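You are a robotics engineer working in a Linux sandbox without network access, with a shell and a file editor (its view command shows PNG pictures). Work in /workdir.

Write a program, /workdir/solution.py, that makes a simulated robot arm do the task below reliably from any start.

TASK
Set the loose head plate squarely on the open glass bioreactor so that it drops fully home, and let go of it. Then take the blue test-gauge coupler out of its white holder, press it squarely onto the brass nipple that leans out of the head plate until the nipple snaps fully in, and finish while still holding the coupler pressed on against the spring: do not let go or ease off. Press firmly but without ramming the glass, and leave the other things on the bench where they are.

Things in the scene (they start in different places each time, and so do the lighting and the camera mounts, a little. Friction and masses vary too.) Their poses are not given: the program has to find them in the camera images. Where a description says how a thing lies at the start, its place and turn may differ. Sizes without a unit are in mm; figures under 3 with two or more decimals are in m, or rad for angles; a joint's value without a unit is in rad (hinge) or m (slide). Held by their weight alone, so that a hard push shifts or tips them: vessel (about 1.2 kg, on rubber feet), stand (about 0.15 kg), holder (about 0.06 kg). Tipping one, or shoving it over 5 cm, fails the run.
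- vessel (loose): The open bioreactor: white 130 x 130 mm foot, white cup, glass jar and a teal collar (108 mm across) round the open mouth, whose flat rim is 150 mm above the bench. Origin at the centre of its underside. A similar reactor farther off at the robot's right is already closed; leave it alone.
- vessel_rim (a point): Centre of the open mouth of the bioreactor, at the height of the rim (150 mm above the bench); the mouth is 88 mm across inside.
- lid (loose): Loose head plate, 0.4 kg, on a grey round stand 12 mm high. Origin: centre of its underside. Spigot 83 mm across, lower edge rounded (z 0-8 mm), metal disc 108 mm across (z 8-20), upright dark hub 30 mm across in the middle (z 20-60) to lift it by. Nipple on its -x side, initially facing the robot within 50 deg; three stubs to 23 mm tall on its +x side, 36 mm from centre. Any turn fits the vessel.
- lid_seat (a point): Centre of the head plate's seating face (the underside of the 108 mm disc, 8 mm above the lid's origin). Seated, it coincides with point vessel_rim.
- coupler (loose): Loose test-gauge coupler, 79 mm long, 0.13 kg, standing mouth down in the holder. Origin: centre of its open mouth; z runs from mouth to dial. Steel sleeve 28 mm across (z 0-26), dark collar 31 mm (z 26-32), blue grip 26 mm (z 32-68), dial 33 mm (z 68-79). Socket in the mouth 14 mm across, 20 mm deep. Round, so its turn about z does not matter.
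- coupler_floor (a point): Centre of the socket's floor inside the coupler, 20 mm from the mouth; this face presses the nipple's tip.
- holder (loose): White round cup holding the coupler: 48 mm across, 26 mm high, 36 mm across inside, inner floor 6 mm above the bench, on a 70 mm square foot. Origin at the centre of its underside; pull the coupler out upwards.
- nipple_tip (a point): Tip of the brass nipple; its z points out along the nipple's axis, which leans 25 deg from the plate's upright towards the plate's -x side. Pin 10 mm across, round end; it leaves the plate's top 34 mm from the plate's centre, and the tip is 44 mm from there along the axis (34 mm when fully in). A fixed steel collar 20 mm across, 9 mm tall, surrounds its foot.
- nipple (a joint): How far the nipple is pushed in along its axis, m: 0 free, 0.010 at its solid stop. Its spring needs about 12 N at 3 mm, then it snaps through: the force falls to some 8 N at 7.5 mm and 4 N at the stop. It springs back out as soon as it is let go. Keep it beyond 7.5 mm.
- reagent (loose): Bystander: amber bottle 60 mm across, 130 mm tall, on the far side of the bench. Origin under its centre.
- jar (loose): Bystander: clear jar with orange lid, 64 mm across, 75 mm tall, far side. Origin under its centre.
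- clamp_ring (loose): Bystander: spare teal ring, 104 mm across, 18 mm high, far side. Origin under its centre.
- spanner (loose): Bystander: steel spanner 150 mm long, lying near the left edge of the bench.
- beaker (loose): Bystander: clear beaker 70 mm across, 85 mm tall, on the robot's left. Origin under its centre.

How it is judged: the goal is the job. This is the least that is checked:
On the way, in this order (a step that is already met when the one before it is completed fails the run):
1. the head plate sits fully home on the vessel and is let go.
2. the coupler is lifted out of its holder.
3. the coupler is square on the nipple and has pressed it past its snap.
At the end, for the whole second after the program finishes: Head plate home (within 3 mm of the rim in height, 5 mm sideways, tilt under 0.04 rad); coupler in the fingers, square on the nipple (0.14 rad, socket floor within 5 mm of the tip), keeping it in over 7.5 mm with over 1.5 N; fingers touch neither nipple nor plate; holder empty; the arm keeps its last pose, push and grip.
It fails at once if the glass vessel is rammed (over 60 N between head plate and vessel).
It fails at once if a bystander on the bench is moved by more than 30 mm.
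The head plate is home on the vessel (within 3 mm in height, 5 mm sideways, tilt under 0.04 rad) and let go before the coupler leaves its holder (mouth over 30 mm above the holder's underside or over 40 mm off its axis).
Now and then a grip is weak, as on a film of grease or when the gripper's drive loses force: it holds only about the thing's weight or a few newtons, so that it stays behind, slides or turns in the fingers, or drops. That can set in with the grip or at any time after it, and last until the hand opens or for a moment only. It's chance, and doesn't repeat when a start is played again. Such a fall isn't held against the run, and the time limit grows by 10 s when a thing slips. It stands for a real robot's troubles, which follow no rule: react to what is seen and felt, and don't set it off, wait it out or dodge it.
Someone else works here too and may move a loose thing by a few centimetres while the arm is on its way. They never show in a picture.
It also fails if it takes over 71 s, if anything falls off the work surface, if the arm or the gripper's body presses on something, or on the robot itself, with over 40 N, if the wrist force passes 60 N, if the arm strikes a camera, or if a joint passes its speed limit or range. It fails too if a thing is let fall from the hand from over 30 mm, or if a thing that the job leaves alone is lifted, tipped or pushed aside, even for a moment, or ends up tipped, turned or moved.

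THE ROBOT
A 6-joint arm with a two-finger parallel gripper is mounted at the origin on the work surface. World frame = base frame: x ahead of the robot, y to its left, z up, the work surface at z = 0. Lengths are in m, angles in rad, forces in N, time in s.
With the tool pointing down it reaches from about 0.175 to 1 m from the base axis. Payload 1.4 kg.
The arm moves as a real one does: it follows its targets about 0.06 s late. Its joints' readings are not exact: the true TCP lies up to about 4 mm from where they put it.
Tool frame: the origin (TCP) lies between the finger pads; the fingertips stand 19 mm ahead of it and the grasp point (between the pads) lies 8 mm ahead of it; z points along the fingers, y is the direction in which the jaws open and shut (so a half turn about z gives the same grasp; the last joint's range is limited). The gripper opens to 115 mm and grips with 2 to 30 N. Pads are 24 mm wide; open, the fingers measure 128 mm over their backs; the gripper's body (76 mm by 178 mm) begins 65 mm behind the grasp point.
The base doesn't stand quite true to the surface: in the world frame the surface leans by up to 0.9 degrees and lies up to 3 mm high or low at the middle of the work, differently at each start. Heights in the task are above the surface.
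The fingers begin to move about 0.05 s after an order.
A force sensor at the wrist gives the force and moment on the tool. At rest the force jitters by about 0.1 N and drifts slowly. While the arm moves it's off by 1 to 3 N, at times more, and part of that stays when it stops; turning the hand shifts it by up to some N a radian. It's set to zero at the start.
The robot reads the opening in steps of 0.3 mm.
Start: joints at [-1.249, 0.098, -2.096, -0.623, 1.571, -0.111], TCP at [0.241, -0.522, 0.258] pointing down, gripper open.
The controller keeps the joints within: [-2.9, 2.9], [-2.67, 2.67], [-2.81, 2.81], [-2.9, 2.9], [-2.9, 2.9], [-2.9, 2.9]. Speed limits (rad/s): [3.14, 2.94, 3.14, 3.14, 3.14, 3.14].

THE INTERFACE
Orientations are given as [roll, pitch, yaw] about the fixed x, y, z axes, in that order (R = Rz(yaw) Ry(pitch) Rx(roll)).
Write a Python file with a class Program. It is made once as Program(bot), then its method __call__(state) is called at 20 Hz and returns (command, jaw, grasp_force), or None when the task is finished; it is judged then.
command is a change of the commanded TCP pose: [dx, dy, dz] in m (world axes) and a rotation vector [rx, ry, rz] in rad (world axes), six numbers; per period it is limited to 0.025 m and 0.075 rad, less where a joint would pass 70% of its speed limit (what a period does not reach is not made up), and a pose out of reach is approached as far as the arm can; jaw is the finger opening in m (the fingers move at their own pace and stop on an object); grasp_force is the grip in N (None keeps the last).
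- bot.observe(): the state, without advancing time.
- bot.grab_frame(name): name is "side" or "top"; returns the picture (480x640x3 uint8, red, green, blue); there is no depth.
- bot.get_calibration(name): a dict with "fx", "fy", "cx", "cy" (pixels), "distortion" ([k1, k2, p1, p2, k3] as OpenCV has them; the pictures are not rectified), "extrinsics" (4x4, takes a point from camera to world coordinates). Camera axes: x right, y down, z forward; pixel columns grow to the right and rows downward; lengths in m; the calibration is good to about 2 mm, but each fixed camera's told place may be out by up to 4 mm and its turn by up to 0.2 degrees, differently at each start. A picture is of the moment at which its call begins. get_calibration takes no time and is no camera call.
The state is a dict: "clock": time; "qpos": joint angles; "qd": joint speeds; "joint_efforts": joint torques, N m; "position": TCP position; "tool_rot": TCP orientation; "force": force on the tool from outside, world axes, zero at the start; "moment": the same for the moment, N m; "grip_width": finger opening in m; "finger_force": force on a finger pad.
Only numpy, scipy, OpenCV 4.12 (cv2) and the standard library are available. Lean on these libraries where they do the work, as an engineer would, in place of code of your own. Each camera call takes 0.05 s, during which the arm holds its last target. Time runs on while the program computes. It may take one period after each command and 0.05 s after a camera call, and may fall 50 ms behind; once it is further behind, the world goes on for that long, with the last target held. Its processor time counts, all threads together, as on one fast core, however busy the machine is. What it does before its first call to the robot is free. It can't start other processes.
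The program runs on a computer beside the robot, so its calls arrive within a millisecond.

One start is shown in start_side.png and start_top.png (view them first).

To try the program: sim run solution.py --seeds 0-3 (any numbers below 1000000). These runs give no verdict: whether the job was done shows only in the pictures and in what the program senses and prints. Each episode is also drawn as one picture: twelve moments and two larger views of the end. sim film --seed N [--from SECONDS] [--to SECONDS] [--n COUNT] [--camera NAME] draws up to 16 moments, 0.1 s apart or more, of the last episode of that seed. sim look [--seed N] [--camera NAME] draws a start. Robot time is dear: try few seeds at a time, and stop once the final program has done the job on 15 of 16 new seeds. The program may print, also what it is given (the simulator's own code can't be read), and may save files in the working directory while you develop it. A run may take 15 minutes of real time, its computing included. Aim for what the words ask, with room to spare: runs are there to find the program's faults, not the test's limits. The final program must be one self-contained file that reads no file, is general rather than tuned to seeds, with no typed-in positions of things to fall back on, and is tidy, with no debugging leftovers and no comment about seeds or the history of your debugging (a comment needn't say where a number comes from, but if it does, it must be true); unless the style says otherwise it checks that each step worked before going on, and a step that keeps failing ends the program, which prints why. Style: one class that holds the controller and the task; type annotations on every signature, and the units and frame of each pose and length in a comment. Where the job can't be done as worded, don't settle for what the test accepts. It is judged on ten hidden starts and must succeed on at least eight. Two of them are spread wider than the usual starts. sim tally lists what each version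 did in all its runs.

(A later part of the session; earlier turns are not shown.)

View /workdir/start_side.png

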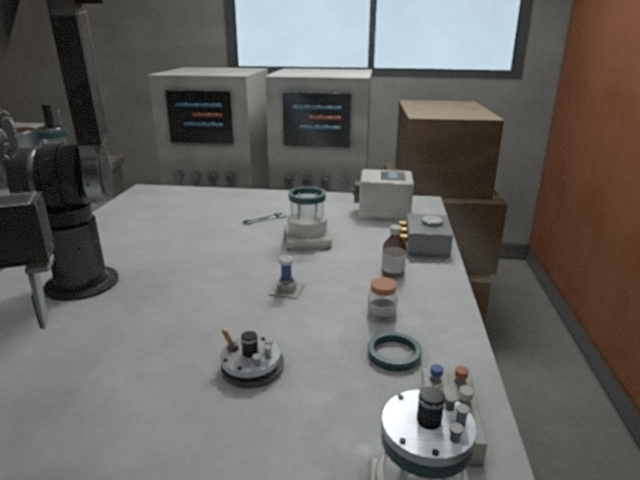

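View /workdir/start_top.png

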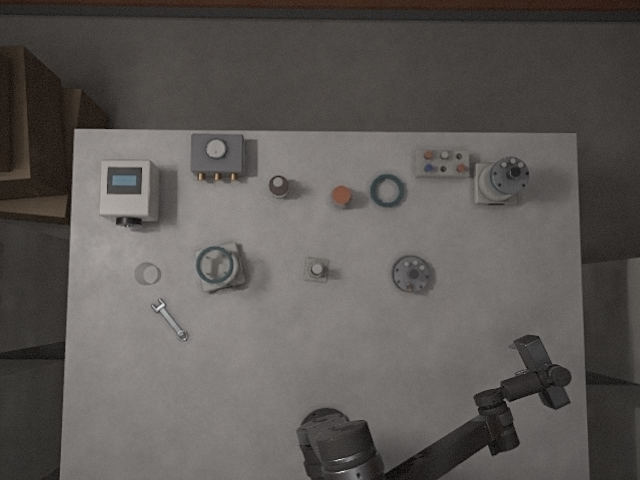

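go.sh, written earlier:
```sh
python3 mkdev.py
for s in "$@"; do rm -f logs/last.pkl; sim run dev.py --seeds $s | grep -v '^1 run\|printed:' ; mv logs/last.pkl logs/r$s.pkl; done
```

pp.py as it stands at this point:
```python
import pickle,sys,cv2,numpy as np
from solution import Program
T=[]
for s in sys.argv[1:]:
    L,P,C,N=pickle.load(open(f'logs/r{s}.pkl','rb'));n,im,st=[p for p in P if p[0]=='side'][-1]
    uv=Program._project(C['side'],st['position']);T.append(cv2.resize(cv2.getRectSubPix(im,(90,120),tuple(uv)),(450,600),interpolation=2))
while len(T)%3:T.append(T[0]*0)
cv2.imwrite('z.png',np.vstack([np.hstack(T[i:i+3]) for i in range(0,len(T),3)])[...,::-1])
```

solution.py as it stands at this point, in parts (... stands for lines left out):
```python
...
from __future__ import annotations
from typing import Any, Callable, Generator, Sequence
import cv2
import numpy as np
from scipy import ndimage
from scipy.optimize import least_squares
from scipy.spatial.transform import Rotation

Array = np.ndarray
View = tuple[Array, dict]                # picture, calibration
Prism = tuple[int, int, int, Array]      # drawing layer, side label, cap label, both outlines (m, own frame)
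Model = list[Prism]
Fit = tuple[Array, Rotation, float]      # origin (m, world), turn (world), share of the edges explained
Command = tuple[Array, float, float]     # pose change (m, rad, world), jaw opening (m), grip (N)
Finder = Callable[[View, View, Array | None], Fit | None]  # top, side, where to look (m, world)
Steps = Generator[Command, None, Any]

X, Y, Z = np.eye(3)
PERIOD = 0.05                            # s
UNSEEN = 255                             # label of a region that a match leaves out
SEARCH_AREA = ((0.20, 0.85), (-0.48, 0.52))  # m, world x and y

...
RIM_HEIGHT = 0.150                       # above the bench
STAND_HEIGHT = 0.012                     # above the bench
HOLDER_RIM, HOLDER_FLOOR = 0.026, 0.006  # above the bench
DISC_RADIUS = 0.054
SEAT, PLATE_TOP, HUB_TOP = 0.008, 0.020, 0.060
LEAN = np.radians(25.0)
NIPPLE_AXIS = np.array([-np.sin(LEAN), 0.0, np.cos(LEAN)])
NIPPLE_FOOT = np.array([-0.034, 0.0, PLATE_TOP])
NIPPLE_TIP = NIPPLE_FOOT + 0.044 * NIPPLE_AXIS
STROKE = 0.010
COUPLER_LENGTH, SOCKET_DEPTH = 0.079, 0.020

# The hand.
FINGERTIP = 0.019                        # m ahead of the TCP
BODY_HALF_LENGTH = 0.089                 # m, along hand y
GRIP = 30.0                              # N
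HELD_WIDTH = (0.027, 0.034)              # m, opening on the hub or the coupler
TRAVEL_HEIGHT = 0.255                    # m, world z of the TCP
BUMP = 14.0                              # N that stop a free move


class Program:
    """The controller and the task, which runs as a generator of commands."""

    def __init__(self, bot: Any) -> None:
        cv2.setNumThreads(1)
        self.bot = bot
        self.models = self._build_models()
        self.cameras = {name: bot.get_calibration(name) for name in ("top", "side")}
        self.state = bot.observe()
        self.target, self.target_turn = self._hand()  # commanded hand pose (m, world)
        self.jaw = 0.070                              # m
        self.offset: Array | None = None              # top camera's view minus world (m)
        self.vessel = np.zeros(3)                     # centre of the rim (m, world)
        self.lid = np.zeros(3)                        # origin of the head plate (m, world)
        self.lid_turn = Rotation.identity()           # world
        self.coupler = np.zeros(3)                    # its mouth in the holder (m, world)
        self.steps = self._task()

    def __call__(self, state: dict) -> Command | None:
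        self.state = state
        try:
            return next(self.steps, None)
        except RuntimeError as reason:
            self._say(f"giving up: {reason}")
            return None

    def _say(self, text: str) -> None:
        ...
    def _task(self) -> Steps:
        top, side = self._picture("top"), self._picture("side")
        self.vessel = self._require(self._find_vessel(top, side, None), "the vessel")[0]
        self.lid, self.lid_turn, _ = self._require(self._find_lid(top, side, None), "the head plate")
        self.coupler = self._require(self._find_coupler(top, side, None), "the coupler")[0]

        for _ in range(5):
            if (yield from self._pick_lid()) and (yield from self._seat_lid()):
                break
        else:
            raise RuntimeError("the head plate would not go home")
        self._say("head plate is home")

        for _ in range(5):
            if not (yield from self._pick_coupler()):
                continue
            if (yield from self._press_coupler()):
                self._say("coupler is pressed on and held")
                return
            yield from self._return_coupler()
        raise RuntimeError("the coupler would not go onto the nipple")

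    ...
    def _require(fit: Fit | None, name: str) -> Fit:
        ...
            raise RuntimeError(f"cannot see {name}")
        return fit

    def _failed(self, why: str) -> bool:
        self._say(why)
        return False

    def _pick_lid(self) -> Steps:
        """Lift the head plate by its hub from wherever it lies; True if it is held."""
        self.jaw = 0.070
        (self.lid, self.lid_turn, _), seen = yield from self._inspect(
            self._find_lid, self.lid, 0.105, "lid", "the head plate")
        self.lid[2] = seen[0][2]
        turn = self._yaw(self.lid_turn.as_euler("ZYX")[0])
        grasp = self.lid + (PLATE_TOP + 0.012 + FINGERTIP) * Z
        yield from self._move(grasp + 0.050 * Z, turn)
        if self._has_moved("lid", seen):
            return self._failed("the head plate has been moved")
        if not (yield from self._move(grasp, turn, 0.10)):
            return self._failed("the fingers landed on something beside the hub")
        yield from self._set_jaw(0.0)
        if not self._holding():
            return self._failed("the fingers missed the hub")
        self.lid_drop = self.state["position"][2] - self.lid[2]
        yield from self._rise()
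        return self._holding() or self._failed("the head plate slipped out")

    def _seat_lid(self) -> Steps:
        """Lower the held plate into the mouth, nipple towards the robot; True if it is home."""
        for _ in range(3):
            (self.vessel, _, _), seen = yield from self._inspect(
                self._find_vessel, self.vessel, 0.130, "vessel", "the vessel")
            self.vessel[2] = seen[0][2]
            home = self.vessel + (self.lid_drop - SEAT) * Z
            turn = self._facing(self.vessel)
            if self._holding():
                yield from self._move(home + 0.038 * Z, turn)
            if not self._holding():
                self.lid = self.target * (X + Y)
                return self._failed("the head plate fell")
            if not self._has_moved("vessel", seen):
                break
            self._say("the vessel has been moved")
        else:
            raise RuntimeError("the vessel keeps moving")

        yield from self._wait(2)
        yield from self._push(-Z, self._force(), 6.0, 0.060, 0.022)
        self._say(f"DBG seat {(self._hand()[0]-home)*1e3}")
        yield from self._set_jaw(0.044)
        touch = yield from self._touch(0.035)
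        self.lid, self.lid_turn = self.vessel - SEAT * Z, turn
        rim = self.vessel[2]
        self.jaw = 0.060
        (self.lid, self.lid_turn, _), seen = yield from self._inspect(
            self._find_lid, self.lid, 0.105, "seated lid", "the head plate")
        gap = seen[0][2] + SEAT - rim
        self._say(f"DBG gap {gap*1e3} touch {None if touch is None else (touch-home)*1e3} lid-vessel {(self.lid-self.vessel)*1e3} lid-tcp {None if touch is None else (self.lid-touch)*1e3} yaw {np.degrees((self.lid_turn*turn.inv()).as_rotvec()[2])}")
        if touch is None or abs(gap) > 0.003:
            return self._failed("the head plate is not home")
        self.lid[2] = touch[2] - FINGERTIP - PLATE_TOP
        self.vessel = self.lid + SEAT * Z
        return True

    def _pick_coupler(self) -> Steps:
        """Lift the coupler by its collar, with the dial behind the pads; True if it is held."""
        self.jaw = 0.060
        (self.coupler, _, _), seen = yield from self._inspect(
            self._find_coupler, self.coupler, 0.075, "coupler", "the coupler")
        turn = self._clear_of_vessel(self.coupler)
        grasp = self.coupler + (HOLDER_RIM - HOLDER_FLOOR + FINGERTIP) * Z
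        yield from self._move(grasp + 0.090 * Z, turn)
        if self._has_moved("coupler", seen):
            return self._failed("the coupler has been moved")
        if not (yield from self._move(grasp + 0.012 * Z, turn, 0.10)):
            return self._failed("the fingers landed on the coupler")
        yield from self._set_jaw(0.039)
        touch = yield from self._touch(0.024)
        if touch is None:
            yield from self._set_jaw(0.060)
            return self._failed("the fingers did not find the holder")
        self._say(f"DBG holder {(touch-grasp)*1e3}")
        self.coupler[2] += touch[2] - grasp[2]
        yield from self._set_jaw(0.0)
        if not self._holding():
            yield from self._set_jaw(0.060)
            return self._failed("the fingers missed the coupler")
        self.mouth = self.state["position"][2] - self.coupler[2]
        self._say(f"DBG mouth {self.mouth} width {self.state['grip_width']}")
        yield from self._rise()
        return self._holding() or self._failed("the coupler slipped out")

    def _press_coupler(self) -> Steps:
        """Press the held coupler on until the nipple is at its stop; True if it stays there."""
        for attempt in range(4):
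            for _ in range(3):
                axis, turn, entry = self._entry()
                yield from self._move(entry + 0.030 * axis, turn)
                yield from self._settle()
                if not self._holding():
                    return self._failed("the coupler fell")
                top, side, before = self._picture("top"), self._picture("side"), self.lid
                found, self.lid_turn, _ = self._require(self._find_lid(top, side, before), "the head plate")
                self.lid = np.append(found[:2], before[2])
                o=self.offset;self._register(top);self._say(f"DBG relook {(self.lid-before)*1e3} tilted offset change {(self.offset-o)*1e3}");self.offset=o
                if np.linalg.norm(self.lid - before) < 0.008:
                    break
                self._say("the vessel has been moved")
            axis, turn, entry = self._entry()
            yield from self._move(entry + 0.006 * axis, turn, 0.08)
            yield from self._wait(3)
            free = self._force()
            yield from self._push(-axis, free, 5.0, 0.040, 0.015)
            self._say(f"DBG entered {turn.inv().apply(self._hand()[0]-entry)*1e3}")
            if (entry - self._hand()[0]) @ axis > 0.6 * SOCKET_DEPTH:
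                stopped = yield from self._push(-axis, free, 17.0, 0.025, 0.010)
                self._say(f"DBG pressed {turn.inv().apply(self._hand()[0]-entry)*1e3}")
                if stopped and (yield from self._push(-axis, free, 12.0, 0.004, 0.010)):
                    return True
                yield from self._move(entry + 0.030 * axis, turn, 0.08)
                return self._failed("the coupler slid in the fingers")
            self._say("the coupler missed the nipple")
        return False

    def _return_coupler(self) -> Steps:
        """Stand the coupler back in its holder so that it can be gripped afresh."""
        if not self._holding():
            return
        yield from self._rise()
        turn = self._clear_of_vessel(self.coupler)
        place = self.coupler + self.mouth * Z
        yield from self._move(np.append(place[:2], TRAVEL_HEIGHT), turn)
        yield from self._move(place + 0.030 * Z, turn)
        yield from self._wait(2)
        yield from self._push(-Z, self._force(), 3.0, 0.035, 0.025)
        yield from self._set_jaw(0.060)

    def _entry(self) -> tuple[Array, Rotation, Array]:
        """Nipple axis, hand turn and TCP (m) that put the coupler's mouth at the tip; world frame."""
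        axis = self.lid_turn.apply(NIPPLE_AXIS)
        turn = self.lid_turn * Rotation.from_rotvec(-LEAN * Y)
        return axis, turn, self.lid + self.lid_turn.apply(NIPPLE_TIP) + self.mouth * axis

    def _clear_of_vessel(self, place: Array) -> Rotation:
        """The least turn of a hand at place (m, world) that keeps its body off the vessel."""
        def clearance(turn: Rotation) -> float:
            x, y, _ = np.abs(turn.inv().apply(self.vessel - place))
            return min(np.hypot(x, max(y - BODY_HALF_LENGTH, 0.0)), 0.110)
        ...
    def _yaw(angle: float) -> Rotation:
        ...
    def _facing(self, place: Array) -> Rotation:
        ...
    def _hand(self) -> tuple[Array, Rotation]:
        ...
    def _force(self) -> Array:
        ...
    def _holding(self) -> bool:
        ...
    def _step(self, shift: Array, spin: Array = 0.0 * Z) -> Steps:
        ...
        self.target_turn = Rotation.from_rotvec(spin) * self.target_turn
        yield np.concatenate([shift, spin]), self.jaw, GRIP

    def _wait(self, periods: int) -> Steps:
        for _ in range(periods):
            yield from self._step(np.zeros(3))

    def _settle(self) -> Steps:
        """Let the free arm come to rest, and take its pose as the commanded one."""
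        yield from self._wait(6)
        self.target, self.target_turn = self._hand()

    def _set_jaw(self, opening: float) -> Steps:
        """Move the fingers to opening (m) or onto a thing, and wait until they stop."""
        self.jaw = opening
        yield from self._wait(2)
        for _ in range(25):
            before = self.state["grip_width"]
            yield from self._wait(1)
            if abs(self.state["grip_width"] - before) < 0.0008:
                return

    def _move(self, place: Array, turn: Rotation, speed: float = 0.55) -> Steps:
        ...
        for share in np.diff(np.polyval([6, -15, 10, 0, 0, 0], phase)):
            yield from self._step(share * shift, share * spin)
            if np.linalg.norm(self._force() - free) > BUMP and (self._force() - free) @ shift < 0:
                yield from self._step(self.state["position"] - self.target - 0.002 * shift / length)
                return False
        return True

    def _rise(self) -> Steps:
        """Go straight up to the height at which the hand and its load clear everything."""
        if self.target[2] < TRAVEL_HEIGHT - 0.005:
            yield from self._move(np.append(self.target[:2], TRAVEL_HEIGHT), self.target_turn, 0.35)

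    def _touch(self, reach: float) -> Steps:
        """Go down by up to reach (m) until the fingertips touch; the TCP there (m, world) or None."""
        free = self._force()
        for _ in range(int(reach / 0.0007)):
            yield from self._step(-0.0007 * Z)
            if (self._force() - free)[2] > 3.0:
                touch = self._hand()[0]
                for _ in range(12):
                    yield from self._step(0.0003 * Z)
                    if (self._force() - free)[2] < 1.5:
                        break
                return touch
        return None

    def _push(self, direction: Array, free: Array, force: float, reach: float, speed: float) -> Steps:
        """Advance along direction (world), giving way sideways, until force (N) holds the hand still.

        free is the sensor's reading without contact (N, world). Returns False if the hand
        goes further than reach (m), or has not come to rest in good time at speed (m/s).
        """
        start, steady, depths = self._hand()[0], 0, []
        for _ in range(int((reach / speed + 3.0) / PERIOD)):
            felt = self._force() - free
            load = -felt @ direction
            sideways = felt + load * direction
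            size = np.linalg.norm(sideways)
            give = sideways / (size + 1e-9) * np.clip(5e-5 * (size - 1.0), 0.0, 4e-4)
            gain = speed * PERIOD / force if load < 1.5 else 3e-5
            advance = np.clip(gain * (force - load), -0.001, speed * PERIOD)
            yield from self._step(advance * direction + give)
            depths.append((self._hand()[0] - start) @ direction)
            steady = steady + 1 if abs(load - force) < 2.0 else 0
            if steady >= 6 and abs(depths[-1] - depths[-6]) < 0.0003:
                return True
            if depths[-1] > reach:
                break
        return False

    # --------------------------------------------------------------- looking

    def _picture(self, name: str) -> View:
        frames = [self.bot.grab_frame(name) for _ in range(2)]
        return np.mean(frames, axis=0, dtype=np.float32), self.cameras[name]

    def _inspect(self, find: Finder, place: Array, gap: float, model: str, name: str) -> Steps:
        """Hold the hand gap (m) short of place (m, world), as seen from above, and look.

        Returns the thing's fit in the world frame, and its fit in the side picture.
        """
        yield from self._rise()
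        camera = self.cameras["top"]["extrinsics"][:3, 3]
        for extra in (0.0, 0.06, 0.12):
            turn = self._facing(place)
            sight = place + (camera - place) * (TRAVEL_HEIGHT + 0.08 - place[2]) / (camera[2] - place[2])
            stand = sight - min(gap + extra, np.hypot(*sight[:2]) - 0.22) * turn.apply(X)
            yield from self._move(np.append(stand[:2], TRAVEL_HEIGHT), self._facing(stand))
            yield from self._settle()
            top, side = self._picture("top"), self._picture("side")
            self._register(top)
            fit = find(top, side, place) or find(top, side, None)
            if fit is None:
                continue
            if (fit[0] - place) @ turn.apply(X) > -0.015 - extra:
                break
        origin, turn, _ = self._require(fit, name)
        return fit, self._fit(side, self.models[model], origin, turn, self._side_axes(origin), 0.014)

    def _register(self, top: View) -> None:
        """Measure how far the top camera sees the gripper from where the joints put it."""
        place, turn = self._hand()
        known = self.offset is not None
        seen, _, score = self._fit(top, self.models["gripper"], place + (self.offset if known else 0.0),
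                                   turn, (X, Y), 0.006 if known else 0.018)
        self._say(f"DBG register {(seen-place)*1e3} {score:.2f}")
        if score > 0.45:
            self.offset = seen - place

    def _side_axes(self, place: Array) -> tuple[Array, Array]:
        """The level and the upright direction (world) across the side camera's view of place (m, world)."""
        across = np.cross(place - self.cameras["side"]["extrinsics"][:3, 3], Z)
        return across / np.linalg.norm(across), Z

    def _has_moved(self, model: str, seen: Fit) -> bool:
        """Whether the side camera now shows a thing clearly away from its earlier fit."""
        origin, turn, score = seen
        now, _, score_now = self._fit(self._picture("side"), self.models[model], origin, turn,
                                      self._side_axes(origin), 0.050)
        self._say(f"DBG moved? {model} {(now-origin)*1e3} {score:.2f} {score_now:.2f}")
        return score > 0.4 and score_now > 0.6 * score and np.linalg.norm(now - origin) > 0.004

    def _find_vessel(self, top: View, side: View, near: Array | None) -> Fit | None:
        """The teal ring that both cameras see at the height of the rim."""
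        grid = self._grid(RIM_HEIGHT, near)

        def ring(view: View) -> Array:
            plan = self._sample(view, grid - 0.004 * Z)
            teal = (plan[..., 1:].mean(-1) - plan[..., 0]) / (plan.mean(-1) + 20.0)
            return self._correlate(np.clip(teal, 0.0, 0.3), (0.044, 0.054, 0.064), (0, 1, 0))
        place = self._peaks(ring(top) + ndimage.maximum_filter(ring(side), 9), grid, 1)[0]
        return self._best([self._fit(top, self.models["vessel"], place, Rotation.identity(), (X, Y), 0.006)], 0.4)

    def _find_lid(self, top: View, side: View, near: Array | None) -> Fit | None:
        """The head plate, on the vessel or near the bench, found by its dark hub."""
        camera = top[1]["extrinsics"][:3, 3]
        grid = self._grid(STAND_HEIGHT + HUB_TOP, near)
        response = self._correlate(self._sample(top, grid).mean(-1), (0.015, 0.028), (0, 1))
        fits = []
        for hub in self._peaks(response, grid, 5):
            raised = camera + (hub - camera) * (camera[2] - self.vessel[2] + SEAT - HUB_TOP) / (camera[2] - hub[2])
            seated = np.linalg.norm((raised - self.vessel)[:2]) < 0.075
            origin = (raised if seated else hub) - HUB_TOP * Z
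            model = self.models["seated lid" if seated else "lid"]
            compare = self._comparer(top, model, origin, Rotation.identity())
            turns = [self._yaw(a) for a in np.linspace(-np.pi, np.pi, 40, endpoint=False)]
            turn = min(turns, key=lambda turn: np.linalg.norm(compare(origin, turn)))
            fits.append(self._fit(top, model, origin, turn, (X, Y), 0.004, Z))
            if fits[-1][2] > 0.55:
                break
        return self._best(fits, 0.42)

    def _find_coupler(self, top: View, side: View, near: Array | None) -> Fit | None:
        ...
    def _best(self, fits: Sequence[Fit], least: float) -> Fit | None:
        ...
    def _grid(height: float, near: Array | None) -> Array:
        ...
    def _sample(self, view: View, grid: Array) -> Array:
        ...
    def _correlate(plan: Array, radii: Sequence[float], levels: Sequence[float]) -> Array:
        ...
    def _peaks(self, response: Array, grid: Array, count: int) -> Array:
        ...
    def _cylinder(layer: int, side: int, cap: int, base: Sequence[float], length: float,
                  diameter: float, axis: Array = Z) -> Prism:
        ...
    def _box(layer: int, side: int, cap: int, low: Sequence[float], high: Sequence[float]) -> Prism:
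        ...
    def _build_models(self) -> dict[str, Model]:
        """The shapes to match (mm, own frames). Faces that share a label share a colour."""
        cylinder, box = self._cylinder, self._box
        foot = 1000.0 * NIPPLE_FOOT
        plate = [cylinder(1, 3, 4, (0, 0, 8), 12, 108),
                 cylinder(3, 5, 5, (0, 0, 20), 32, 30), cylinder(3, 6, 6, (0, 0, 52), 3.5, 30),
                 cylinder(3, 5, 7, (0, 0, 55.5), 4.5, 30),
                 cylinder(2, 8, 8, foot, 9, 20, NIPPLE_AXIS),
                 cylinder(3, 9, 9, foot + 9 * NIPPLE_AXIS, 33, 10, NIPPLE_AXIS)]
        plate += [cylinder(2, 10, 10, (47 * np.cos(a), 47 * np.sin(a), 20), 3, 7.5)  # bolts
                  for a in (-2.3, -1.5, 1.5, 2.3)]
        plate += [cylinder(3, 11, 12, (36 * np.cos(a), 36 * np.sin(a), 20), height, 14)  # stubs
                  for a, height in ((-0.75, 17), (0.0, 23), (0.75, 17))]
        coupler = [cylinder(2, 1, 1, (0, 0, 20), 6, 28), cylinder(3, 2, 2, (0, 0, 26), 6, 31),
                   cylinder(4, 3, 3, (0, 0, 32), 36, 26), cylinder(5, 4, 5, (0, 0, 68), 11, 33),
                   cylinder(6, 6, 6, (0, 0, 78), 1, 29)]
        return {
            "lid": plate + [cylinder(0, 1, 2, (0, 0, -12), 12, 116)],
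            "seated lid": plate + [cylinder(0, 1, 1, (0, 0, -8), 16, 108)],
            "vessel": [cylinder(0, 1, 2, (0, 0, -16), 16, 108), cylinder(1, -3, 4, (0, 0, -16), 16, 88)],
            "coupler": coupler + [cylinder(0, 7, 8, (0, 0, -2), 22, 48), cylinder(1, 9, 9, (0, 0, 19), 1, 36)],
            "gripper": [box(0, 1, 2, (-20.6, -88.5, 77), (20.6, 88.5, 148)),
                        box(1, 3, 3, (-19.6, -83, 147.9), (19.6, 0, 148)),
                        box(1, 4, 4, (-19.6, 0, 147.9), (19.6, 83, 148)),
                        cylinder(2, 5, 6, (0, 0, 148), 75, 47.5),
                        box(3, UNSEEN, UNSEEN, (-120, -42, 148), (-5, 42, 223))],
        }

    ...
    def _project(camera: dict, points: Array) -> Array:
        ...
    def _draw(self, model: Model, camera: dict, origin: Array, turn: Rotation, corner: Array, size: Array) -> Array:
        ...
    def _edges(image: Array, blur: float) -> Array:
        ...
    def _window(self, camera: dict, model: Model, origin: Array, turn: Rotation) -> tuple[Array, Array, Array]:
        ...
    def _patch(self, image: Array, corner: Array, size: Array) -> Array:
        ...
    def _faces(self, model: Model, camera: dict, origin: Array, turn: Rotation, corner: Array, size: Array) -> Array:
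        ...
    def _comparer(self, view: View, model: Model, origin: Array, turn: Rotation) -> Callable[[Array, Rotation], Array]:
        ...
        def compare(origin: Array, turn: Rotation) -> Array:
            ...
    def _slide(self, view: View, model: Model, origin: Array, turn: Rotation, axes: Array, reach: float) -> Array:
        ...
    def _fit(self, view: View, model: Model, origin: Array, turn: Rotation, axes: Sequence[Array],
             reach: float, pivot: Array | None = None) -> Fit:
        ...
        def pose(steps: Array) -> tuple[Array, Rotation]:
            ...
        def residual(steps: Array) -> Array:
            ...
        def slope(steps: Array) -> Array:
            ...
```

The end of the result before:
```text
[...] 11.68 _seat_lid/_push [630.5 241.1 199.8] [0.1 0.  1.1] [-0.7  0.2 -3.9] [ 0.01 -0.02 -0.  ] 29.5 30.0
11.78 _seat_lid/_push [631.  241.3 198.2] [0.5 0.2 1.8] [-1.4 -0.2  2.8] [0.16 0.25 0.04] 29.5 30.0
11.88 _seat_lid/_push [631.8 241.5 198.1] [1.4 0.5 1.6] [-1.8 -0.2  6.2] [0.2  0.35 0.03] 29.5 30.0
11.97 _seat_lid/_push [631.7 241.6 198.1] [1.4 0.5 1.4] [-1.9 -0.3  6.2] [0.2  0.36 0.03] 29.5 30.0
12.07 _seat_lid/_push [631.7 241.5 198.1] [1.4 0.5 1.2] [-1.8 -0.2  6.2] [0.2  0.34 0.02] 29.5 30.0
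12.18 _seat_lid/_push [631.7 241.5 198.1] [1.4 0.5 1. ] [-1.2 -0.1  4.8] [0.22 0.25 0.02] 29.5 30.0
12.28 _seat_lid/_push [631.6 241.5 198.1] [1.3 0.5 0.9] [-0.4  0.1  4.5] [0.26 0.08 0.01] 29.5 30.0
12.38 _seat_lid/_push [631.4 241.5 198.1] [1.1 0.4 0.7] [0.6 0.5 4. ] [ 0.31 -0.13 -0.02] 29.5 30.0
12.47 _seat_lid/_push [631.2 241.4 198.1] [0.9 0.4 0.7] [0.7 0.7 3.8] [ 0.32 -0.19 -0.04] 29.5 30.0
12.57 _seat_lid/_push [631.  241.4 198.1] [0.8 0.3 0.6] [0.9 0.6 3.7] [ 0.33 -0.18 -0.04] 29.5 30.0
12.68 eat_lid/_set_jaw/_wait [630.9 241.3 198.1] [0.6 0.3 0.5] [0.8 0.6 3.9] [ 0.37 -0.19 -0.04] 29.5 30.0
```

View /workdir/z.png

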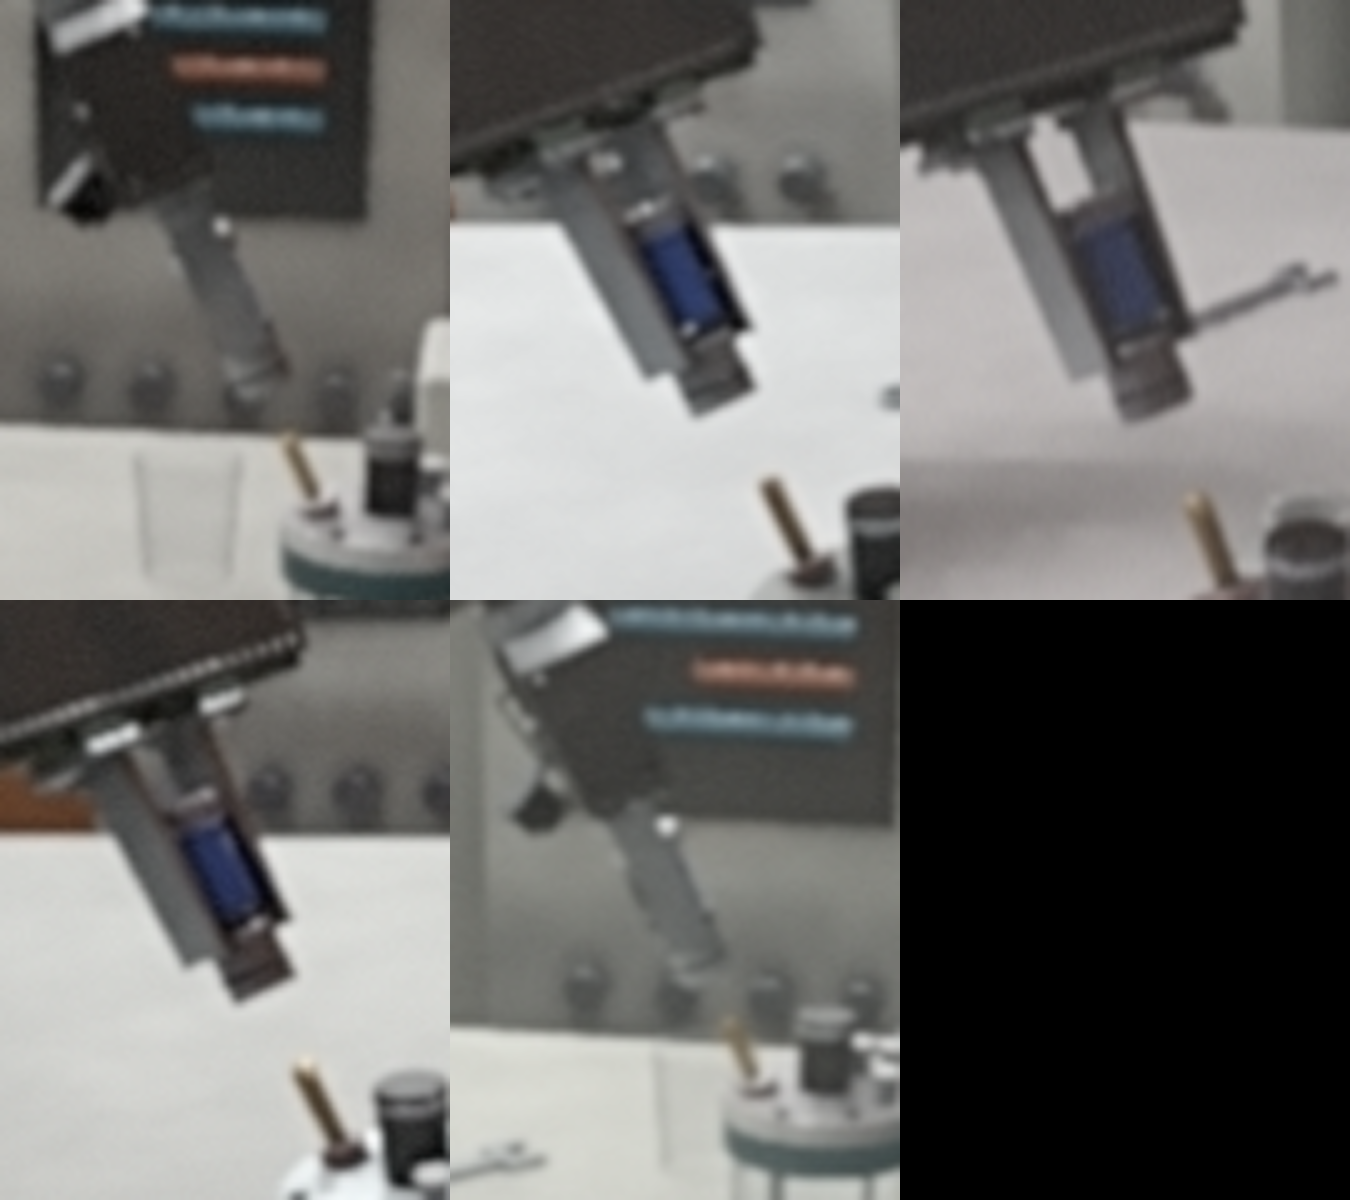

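```bash
cd /workdir; python3 - <<'E'
s=open('solution.py').read()
def cut(a,b,new):
    global s
    i=s.index(a);j=s.index(b,i);s=s[:i]+new+s[j:]
cut("    def _pick_lid(","    def _entry(",'''    def _pick_lid(self) -> Steps:
        """Lift the head plate by its hub from wherever it lies; True if it is held."""
        self.jaw = 0.070
        self.lid, self.lid_turn, moved = yield from self._inspect("head plate", self.lid, 0.105)
        grasp = self.lid + (PLATE_TOP + 0.014 + FINGERTIP) * Z
        yield from self._move(grasp + 0.045 * Z, self.lid_turn)
        if moved():
            return self._failed("the head plate has been moved")
        if not (yield from self._approach(grasp, self.lid_turn)):
            return self._failed("the fingers landed on something beside the hub")
        if moved():
            return self._failed("the head plate has been moved")
        yield from self._set_jaw(0.0)
        if not self._holding():
            return self._failed("the fingers missed the hub")
        self.hang = self._hand()[0][2] - self.lid[2]
        yield from self._rise()
        return self._holding() or self._failed("the head plate slipped out")

    def _lower_lid(self) -> Steps:
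        """Lower the held plate into the mouth, nipple towards the robot; False if it falls on the way."""
        stuck_at = None
        for _ in range(4):
            self.vessel, _, moved = yield from self._inspect("vessel", self.vessel, 0.130)
            self.lid_turn = self._facing(self.vessel)
            home = self.vessel + (self.hang - SEAT) * Z
            if self._holding():
                yield from self._move(home + 0.040 * Z, self.lid_turn)
            if self._holding() and not moved():
                yield from self._approach(home + 0.034 * Z, self.lid_turn)
                yield from self._push(-Z, self._force(), 6.0, 0.055, 0.025)
                high = (self._hand()[0] - home)[2] > 0.0045
                self._say(f"DBG seat {(self._hand()[0]-home)*1e3}")
                # Stopping high twice at the same place means that the plate hangs low in the fingers.
                again = stuck_at is not None and np.linalg.norm(stuck_at - self.vessel) < 0.005
                if self._holding() and (again or not high):
                    return True
                stuck_at = self.vessel
            if not self._holding():
                self.lid = self.last_held * (X + Y)
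                return self._failed("the head plate fell")
            self._say("the mouth is not under the head plate")
        raise RuntimeError("the head plate does not go into the mouth")

    def _release_lid(self) -> Steps:
        """Let go, feel the height of the plate's top and look at it; True if it is home."""
        yield from self._set_jaw(0.044)
        touch = yield from self._touch(0.035)
        self.jaw = 0.060
        self.lid, self.lid_turn, _ = yield from self._inspect("head plate", self.vessel - SEAT * Z, 0.105)
        self._say(f"DBG gap {(self.lid+SEAT*Z-self.vessel)*1e3} lid-tcp {None if touch is None else (self.lid-touch)*1e3}")
        if touch is None or abs(self.lid[2] + SEAT - self.vessel[2]) > 0.003:
            return self._failed("the head plate is not home")
        self.lid = self._on_sight_line(self.lid, touch[2] - FINGERTIP - PLATE_TOP)
        self.vessel = self.lid + SEAT * Z
        return True

    def _pick_coupler(self) -> Steps:
        """Lift the coupler by its collar, with the dial behind the pads; True if it is held."""
        self.jaw = 0.060
        self.coupler, _, moved = yield from self._inspect("coupler", self.coupler, 0.075)
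        turn = self._clear_of_vessel(self.coupler)
        grasp = self.coupler + (HOLDER_RIM - HOLDER_FLOOR + FINGERTIP) * Z
        yield from self._move(grasp + 0.088 * Z, turn)
        if moved():
            return self._failed("the coupler has been moved")
        if not (yield from self._approach(grasp + 0.014 * Z, turn)):
            return self._failed("the fingers landed on the coupler")
        if moved():
            return self._failed("the coupler has been moved")
        self.jaw = 0.039
        touch = yield from self._touch(0.027)
        if touch is None or moved():
            yield from self._set_jaw(0.060)
            return self._failed("the fingers did not find the holder")
        self._say(f"DBG holder {(touch-grasp)*1e3}")
        self.coupler[2] += touch[2] - grasp[2]
        yield from self._set_jaw(0.0)
        if not self._holding():
            yield from self._set_jaw(0.060)
            return self._failed("the fingers missed the coupler")
        self.hang = self._hand()[0][2] - self.coupler[2]
        self._say(f"DBG mouth {self.hang} width {self.state['grip_width']}")
        yield from self._rise()
        self._say(f"DBG width {self.state['grip_width']}")
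        return self._holding() or self._failed("the coupler slipped out")

    def _press_coupler(self) -> Steps:
        """Press the held coupler on until the nipple is at its stop; True if it stays there."""
        missed = False
        for _ in range(5):
            axis, turn, entry = self._entry()
            yield from self._move(entry + 0.030 * axis, turn)
            yield from self._wait(4)
            if not self._holding():
                return self._failed("the coupler fell")
            if self._follow_lid() > 0.008:
                self._say("the vessel has been moved")
                missed = False
                continue
            if missed:
                return self._failed("the coupler does not sit in the fingers as it did")
            axis, turn, entry = self._entry()
            if (yield from self._approach(entry + 0.009 * axis, turn)) and (yield from self._snap(axis, entry)):
                return True
            missed = True
            yield from self._move(entry + 0.030 * axis, turn, 0.15)
        return False

    def _snap(self, axis: Array, entry: Array) -> Steps:
        """Slide the socket over the nipple and push through its stroke; axis and entry as from _entry."""
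        free = self._force()
        landed = yield from self._push(-axis, free, 5.0, SOCKET_DEPTH + 0.017, 0.018)
        first = (entry - self._hand()[0]) @ axis
        self._say(f"DBG entered {self._entry()[1].inv().apply(self._hand()[0]-entry)*1e3}")
        if not landed or first < 0.5 * SOCKET_DEPTH:
            return self._failed("the socket's floor did not land on the nipple")
        stopped = yield from self._push(-axis, free, PRESS, STROKE + 0.006, 0.012)
        stroke = (entry - self._hand()[0]) @ axis - first
        self._say(f"DBG pressed {self._entry()[1].inv().apply(self._hand()[0]-entry)*1e3} {self.state['grip_width']}")
        if not stopped or stroke < 0.7 * STROKE or not self._holding():
            return self._failed("the nipple did not snap to its stop")
        return True

    def _return_coupler(self) -> Steps:
        """Stand the coupler back in its holder so that it can be gripped afresh."""
        yield from self._rise()
        turn = self._clear_of_vessel(self.coupler)
        place = self.coupler + self.hang * Z
        yield from self._move(np.append(place[:2], TRAVEL_HEIGHT), turn)
        yield from self._move(place + 0.032 * Z, turn)
        yield from self._wait(2)
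        yield from self._push(-Z, self._force(), 3.0, 0.036, 0.030)
        yield from self._set_jaw(0.060)

''')
s=s.replace("self.mouth * axis","self.hang * axis")
s=s.replace("and (yield from self._seat_lid()):","and (yield from self._lower_lid()) and (yield from self._release_lid()):")
s=s.replace("            yield from self._return_coupler()\n","            if self._holding():\n                yield from self._return_coupler()\n")
s=s.replace("TRAVEL_HEIGHT = 0.255 ","PRESS = 17.0                             # N along the nipple, well over its spring's peak\nTRAVEL_HEIGHT = 0.265 ")
s=s.replace("        self.steps = self._task()","""        self.hang = 0.0                               # from the TCP down to the held thing's origin (m)
        self.last_held = self.target                  # TCP when last holding something (m, world)
        self.steps = self._task()""")
s=s.replace("""        self.state = state
        try:""","""        self.state = state
        if self.jaw == 0.0 and self._holding():
            self.last_held = self._hand()[0]
        try:""")
cut("    def _settle(","    def _set_jaw","")
s=s.replace('''    def _rise(self)''','''    def _approach(self, place: Array, turn: Rotation) -> Steps:
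        """Move gently to a hand pose (m, world) and take out what error is left; False if it bumps."""
        if not (yield from self._move(place, turn, 0.12)):
            return False
        yield from self._wait(4)
        self.target, self.target_turn = self._hand()
        return (yield from self._move(place, turn))

    def _rise(self)''')
cut("                for _ in range(12):\n","        return None\n",'''                for _ in range(12):
                    yield from self._step(0.0003 * Z)
                    if (self._force() - free)[2] < 6.0:
                        break
                return touch
''')
cut("            give = ","            yield from self._step(advance",'''            give = sideways / (size + 1e-9) * np.clip(7e-5 * (size - 1.0), 0.0, 4e-4)
            gain = speed * PERIOD / force if load < 1.5 else 4e-5
            advance = np.clip(gain * (force - load), -0.001, speed * PERIOD)
''')
s=s.replace("if abs(load - force) < 2.0 else 0","if -1.5 < load - force < 5.0 else 0")
cut("    def _inspect(","    def _register(",'''    def _inspect(self, name: str, place: Array, gap: float) -> Steps:
        """Hold the hand gap (m) short of a thing expected at place (m, world), as seen from above, and look.

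        Returns its origin (m, world), its turn (world) and a test of whether it has since been moved.
        """
        find = {"vessel": self._find_vessel, "head plate": self._find_lid, "coupler": self._find_coupler}[name]
        yield from self._rise()
        for _ in range(4):
            outward = self._facing(place).apply(X)
            sight = self._on_sight_line(place, TRAVEL_HEIGHT + 0.08)
            stand = sight - min(gap, sight @ outward - 0.22) * outward
            yield from self._move(np.append(stand[:2], TRAVEL_HEIGHT), self._facing(stand))
            yield from self._wait(4)
            top, side = self._look()
            fit = find(top, side, place) or find(top, side, None)
            if fit is None:
                gap += 0.07
                continue
            clear, place = (fit[0] - place) @ outward > -0.015, fit[0]
            if clear:
                break
        origin, turn, _ = self._require(fit, f"the {name}")

        model = self.models["seated head plate" if name == "head plate" and origin[2] > RIM_HEIGHT / 2 else name]
        axes = self._side_axes(origin)
        seen, _, score = self._fit(side, model, origin, turn, axes, 0.020)
        self._say(f"DBG side {name} {(seen-origin)*1e3} {score:.2f}")

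        def moved() -> bool:
            now, _, score_now = self._fit(self._picture("side"), model, seen, turn, axes, 0.050)
            self._say(f"DBG moved? {name} {(now-seen)*1e3} {score:.2f} {score_now:.2f}")
            return score_now > 0.45 and score > 0.45 and np.linalg.norm(now - seen) > 0.004

        if name != "coupler":
            origin = self._on_sight_line(origin, seen[2])
        return origin, turn, moved

    def _look(self) -> tuple[View, View]:
        """Take the top and the side picture, and register the top one to the arm."""
        top = self._picture("top")
        self.state = self.bot.observe()
        side = self._picture("side")
        self._register(top)
        return top, side

    def _follow_lid(self) -> float:
        """Find the seated head plate again; how far (m) it is from where it was."""
        top, side = self._look()
        before = self.lid
        fit = self._find_lid(top, side, before)
        if fit is None:
            return np.inf
        self.lid, self.lid_turn = self._on_sight_line(fit[0], before[2]), fit[1]
        self.vessel = self.lid + SEAT * Z
        self._say(f"DBG relook {(self.lid-before)*1e3}")
        return float(np.linalg.norm(self.lid - before))

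    def _on_sight_line(self, place: Array, height: float) -> Array:
        """The point at height (m, world) that the top camera sees in line with place (m, world)."""
        camera = self.cameras["top"]["extrinsics"][:3, 3]
        return camera + (place - camera) * (camera[2] - height) / (camera[2] - place[2])

''')
cut("    def _has_moved(","    def _find_vessel(","")
s=s.replace('''        camera = top[1]["extrinsics"][:3, 3]
''','')
s=s.replace("raised = camera + (hub - camera) * (camera[2] - self.vessel[2] + SEAT - HUB_TOP) / (camera[2] - hub[2])","raised = self._on_sight_line(hub, self.vessel[2] - SEAT + HUB_TOP)")
s=s.replace('"seated lid"','"seated head plate"').replace('else "lid"]','else "head plate"]').replace('"lid": plate','"head plate": plate')
s=s.replace("Finder = Callable[[View, View, Array | None], Fit | None]  # top, side, where to look (m, world)\n","")
open('solution.py','w').write(s)
E
cat > wid.py <<'E'
import pickle,sys
for s in sys.argv[1:]:
  L=pickle.load(open(f'logs/r{s}.pkl','rb'))[0];o=[];p=None
  for l in L:
    k=(round(l['grip_width']*1e3,1),round((l['finger_force']+1)/4))
    if k!=p and k[0]<33:o.append(f"{l['clock']:.2f}:{k[0]}/{l['finger_force']:.0f}")
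    p=k
  print(s,' '.join(o))
E
bash go.sh 9 2 3 6 | grep -v "DBG best\|DBG reg\|drawn"; python3 wid.py 9 2 3 6
```

```text
seed 9: ran (38.98 s, 1.23 s of it while the program computed)
  peaks (forces smoothed over 0.04 s; joint_speed as a share of its limit): {'wrist_N': 14.67, 'joint_speed': 0.34}; upsets: ['vessel was moved 22 mm at 12.1 s']
      3.2 s  DBG side head plate [-2.2 -0.2 -0.4] 0.68
      4.7 s  DBG moved? head plate [ 0.  0. -0.] 0.68 0.64
      5.8 s  DBG moved? head plate [ 0.3  0.  -0.1] 0.68 0.53
      9.8 s  DBG side vessel [-2.5 -0.2 -1.8] 0.79
     10.9 s  DBG moved? vessel [-0.2 -0.  -0.2] 0.79 0.71
     13.0 s  DBG seat [1.6 0.7 7.2]
     13.0 s  the mouth is not under the head plate
     15.8 s  DBG side vessel [-3.1 -0.3 -1.1] 0.78
     16.9 s  DBG moved? vessel [-0.4 -0.  -0.4] 0.78 0.72
     19.3 s  DBG seat [ 1.7  0.6 -1.1]
     22.5 s  DBG side head plate [-3.1 -0.3  0.4] 0.61
     22.5 s  DBG gap [ 1.8 -1.1  0.4] lid-tcp [  1.1  -1.3 -40.2]
     22.5 s  head plate is home
     24.2 s  DBG side coupler [-2.5 -0.6 -0. ] 0.77
     25.4 s  DBG moved? coupler [0.  0.  0.5] 0.77 0.68
     27.0 s  DBG moved? coupler [-36.4  -8.6   5.3] 0.77 0.43
     28.2 s  DBG moved? coupler [-32.8  -7.8  16.1] 0.77 0.43
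     28.2 s  DBG holder [ 0.3 -0.1  2.4]
     28.5 s  DBG mouth 0.03916170134012949 width 0.029841999999999997
     29.7 s  DBG width 0.029841999999999997
     31.3 s  DBG relook [0.5 0.9 0. ]
     34.3 s  DBG entered [  1.    0.2 -21.3]
     36.7 s  DBG pressed [  1.    0.7 -32. ] 0.029841999999999997
     36.7 s  coupler is pressed on and held
seed 2: ran (38.56 s, 1.46 s of it while the program computed)
  peaks (forces smoothed over 0.04 s; joint_speed as a share of its limit): {'wrist_N': 15.17, 'joint_speed': 0.39}; upsets: ['vessel was moved 19 mm at 11.5 s']
      3.0 s  DBG side head plate [ 1.9  0.2 -4.6] 0.60
      4.6 s  DBG moved? head plate [-0.  -0.  -0.2] 0.60 0.53
      5.7 s  DBG moved? head plate [-0.4 -0.   0.1] 0.60 0.47
      9.4 s  DBG side vessel [2.7 0.2 0.2] 0.83
     10.5 s  DBG moved? vessel [0. 0. 0.] 0.83 0.71
     12.8 s  DBG seat [1.6 0.5 8.1]
     12.8 s  the mouth is not under the head plate
     14.8 s  DBG side vessel [2.4 0.1 0.2] 0.81
     16.1 s  DBG moved? vessel [0. 0. 0.] 0.81 0.70
     18.4 s  DBG seat [1.6 0.3 0. ]
     21.8 s  DBG side head plate [1.7 0.1 0.2] 0.63
     21.8 s  DBG gap [-0.   2.2  0.2] lid-tcp [ -0.9   2.  -42. ]
     21.8 s  head plate is home
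     23.6 s  DBG side coupler [ 2.   0.4 -3. ] 0.69
     24.8 s  DBG moved? coupler [0. 0. 0.] 0.69 0.62
     26.4 s  DBG moved? coupler [-31.9  -6.3   9.2] 0.69 0.35
     27.8 s  DBG moved? coupler [-29.1  -5.7  -7.6] 0.69 0.40
     27.8 s  DBG holder [ 0.3 -0.1  0.3]
     28.1 s  DBG mouth 0.0391327784583604 width 0.029841999999999997
     29.3 s  DBG width 0.029841999999999997
     30.6 s  DBG relook [0.7 0.8 0. ]
     33.7 s  DBG entered [  0.7   0.1 -21.9]
     36.3 s  DBG pressed [  0.7   0.  -32.3] 0.030188999999999997
     36.3 s  coupler is pressed on and held
seed 3: ran (41.87 s, 0.67 s of it while the program computed)
  peaks (forces smoothed over 0.04 s; joint_speed as a share of its limit): {'wrist_N': 15.55, 'joint_speed': 0.45}; upsets: ['vessel was moved 25 mm at 8.0 s']
      2.6 s  DBG side head plate [ 1.4  0.1 -6.5] 0.61
      4.1 s  DBG moved? head plate [0.1 0.  0.3] 0.61 0.55
      5.2 s  DBG moved? head plate [0.1 0.  0.3] 0.61 0.46
      8.8 s  DBG side vessel [ 4.6  0.3 -6.9] 0.77
      9.9 s  DBG moved? vessel [-0.1 -0.  -0.3] 0.77 0.67
     12.4 s  DBG seat [1.6 0.4 2.3]
     15.7 s  DBG side head plate [1.9 0.1 0.5] 0.57
     15.7 s  DBG gap [ 2.6 -0.1  0.5] lid-tcp [  1.6  -0.3 -46. ]
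     15.7 s  head plate is home
     17.2 s  DBG side coupler [ 2.4  0.6 -8.6] 0.67
     18.4 s  DBG moved? coupler [0. 0. 0.] 0.67 0.64
     20.0 s  DBG moved? coupler [ -4.5  -1.2 -49.7] 0.67 0.43
     21.6 s  DBG moved? coupler [-31.7  -8.1  -5.5] 0.67 0.46
     22.1 s  the fingers did not find the holder
     24.3 s  DBG side coupler [ 2.6  0.7 -8.4] 0.68
     25.5 s  DBG moved? coupler [-0.  -0.   0.3] 0.68 0.67
     27.0 s  DBG moved? coupler [-31.7  -8.   26. ] 0.68 0.35
     28.6 s  DBG moved? coupler [-31.3  -7.9  -5.6] 0.68 0.43
     28.6 s  DBG holder [ 0.4  0.  -3.3]
     28.9 s  DBG mouth 0.03915285470859161 width 0.030188999999999997
     30.1 s  DBG width 0.029841999999999997
     31.4 s  DBG relook [1.1 0.3 0. ]
     36.7 s  DBG entered [  0.    0.3 -26.8]
     39.6 s  DBG pressed [ -0.8   0.4 -37.5] 0.029841999999999997
     39.6 s  coupler is pressed on and held
seed 6: ran (39.7 s, 0.95 s of it while the program computed)
  peaks (forces smoothed over 0.04 s; joint_speed as a share of its limit): {'wrist_N': 15.46, 'joint_speed': 0.32}
      2.9 s  DBG side head plate [0.6 0.  1.9] 0.64
      4.3 s  DBG moved? head plate [0.4 0.  0.4] 0.64 0.58
      5.6 s  DBG moved? head plate [0.3 0.  0.5] 0.64 0.49
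      9.3 s  DBG side vessel [1.1 0.2 2. ] 0.75
     10.4 s  DBG moved? vessel [0.1 0.  0. ] 0.75 0.76
     12.9 s  DBG seat [1.3 0.8 3.1]
     16.4 s  DBG side head plate [2.6 0.4 0.1] 0.60
     16.4 s  DBG gap [-1.   2.6  0.1] lid-tcp [ -1.9   2.1 -43. ]
     16.4 s  head plate is home
     18.2 s  DBG side coupler [1.1 0.2 3.8] 0.71
     19.4 s  DBG moved? coupler [ 0.  0. -0.] 0.71 0.65
     21.0 s  DBG moved? coupler [-33.3  -5.8   2.7] 0.71 0.43
     22.0 s  DBG moved? coupler [-31.6  -5.5  -9. ] 0.71 0.48
     22.4 s  the fingers did not find the holder
     24.8 s  DBG side coupler [1.6 0.3 2.9] 0.68
     26.0 s  DBG moved? coupler [-0.  -0.   0.2] 0.68 0.65
     27.6 s  DBG moved? coupler [-34.3  -5.9   3. ] 0.68 0.39
     28.6 s  DBG moved? coupler [-31.4  -5.4  -7.7] 0.68 0.40
     28.6 s  DBG holder [0.1 0.1 4.3]
     28.9 s  DBG mouth 0.03913594367788072 width 0.029841999999999997
     30.1 s  DBG width 0.029841999999999997
     31.8 s  DBG relook [0.2 0.1 0. ]
     35.0 s  DBG entered [  0.8   0.2 -21.9]
     37.4 s  DBG pressed [  0.7  -0.1 -32.2] 0.029841999999999997
     37.4 s  coupler is pressed on and held
9 6.32:29.5/27 6.37:29.5/30 28.47:30.2/30 28.52:29.8/30
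2 6.22:29.5/27 6.28:29.5/30 28.02:30.2/31 28.07:29.8/30 33.46:30.2/30
3 5.68:29.5/26 5.73:29.5/30 28.88:30.2/30 28.98:29.8/30 31.67:30.2/17 36.17:29.8/30
6 6.03:29.5/26 6.08:29.5/30 28.81:30.2/30 28.86:29.8/30
```

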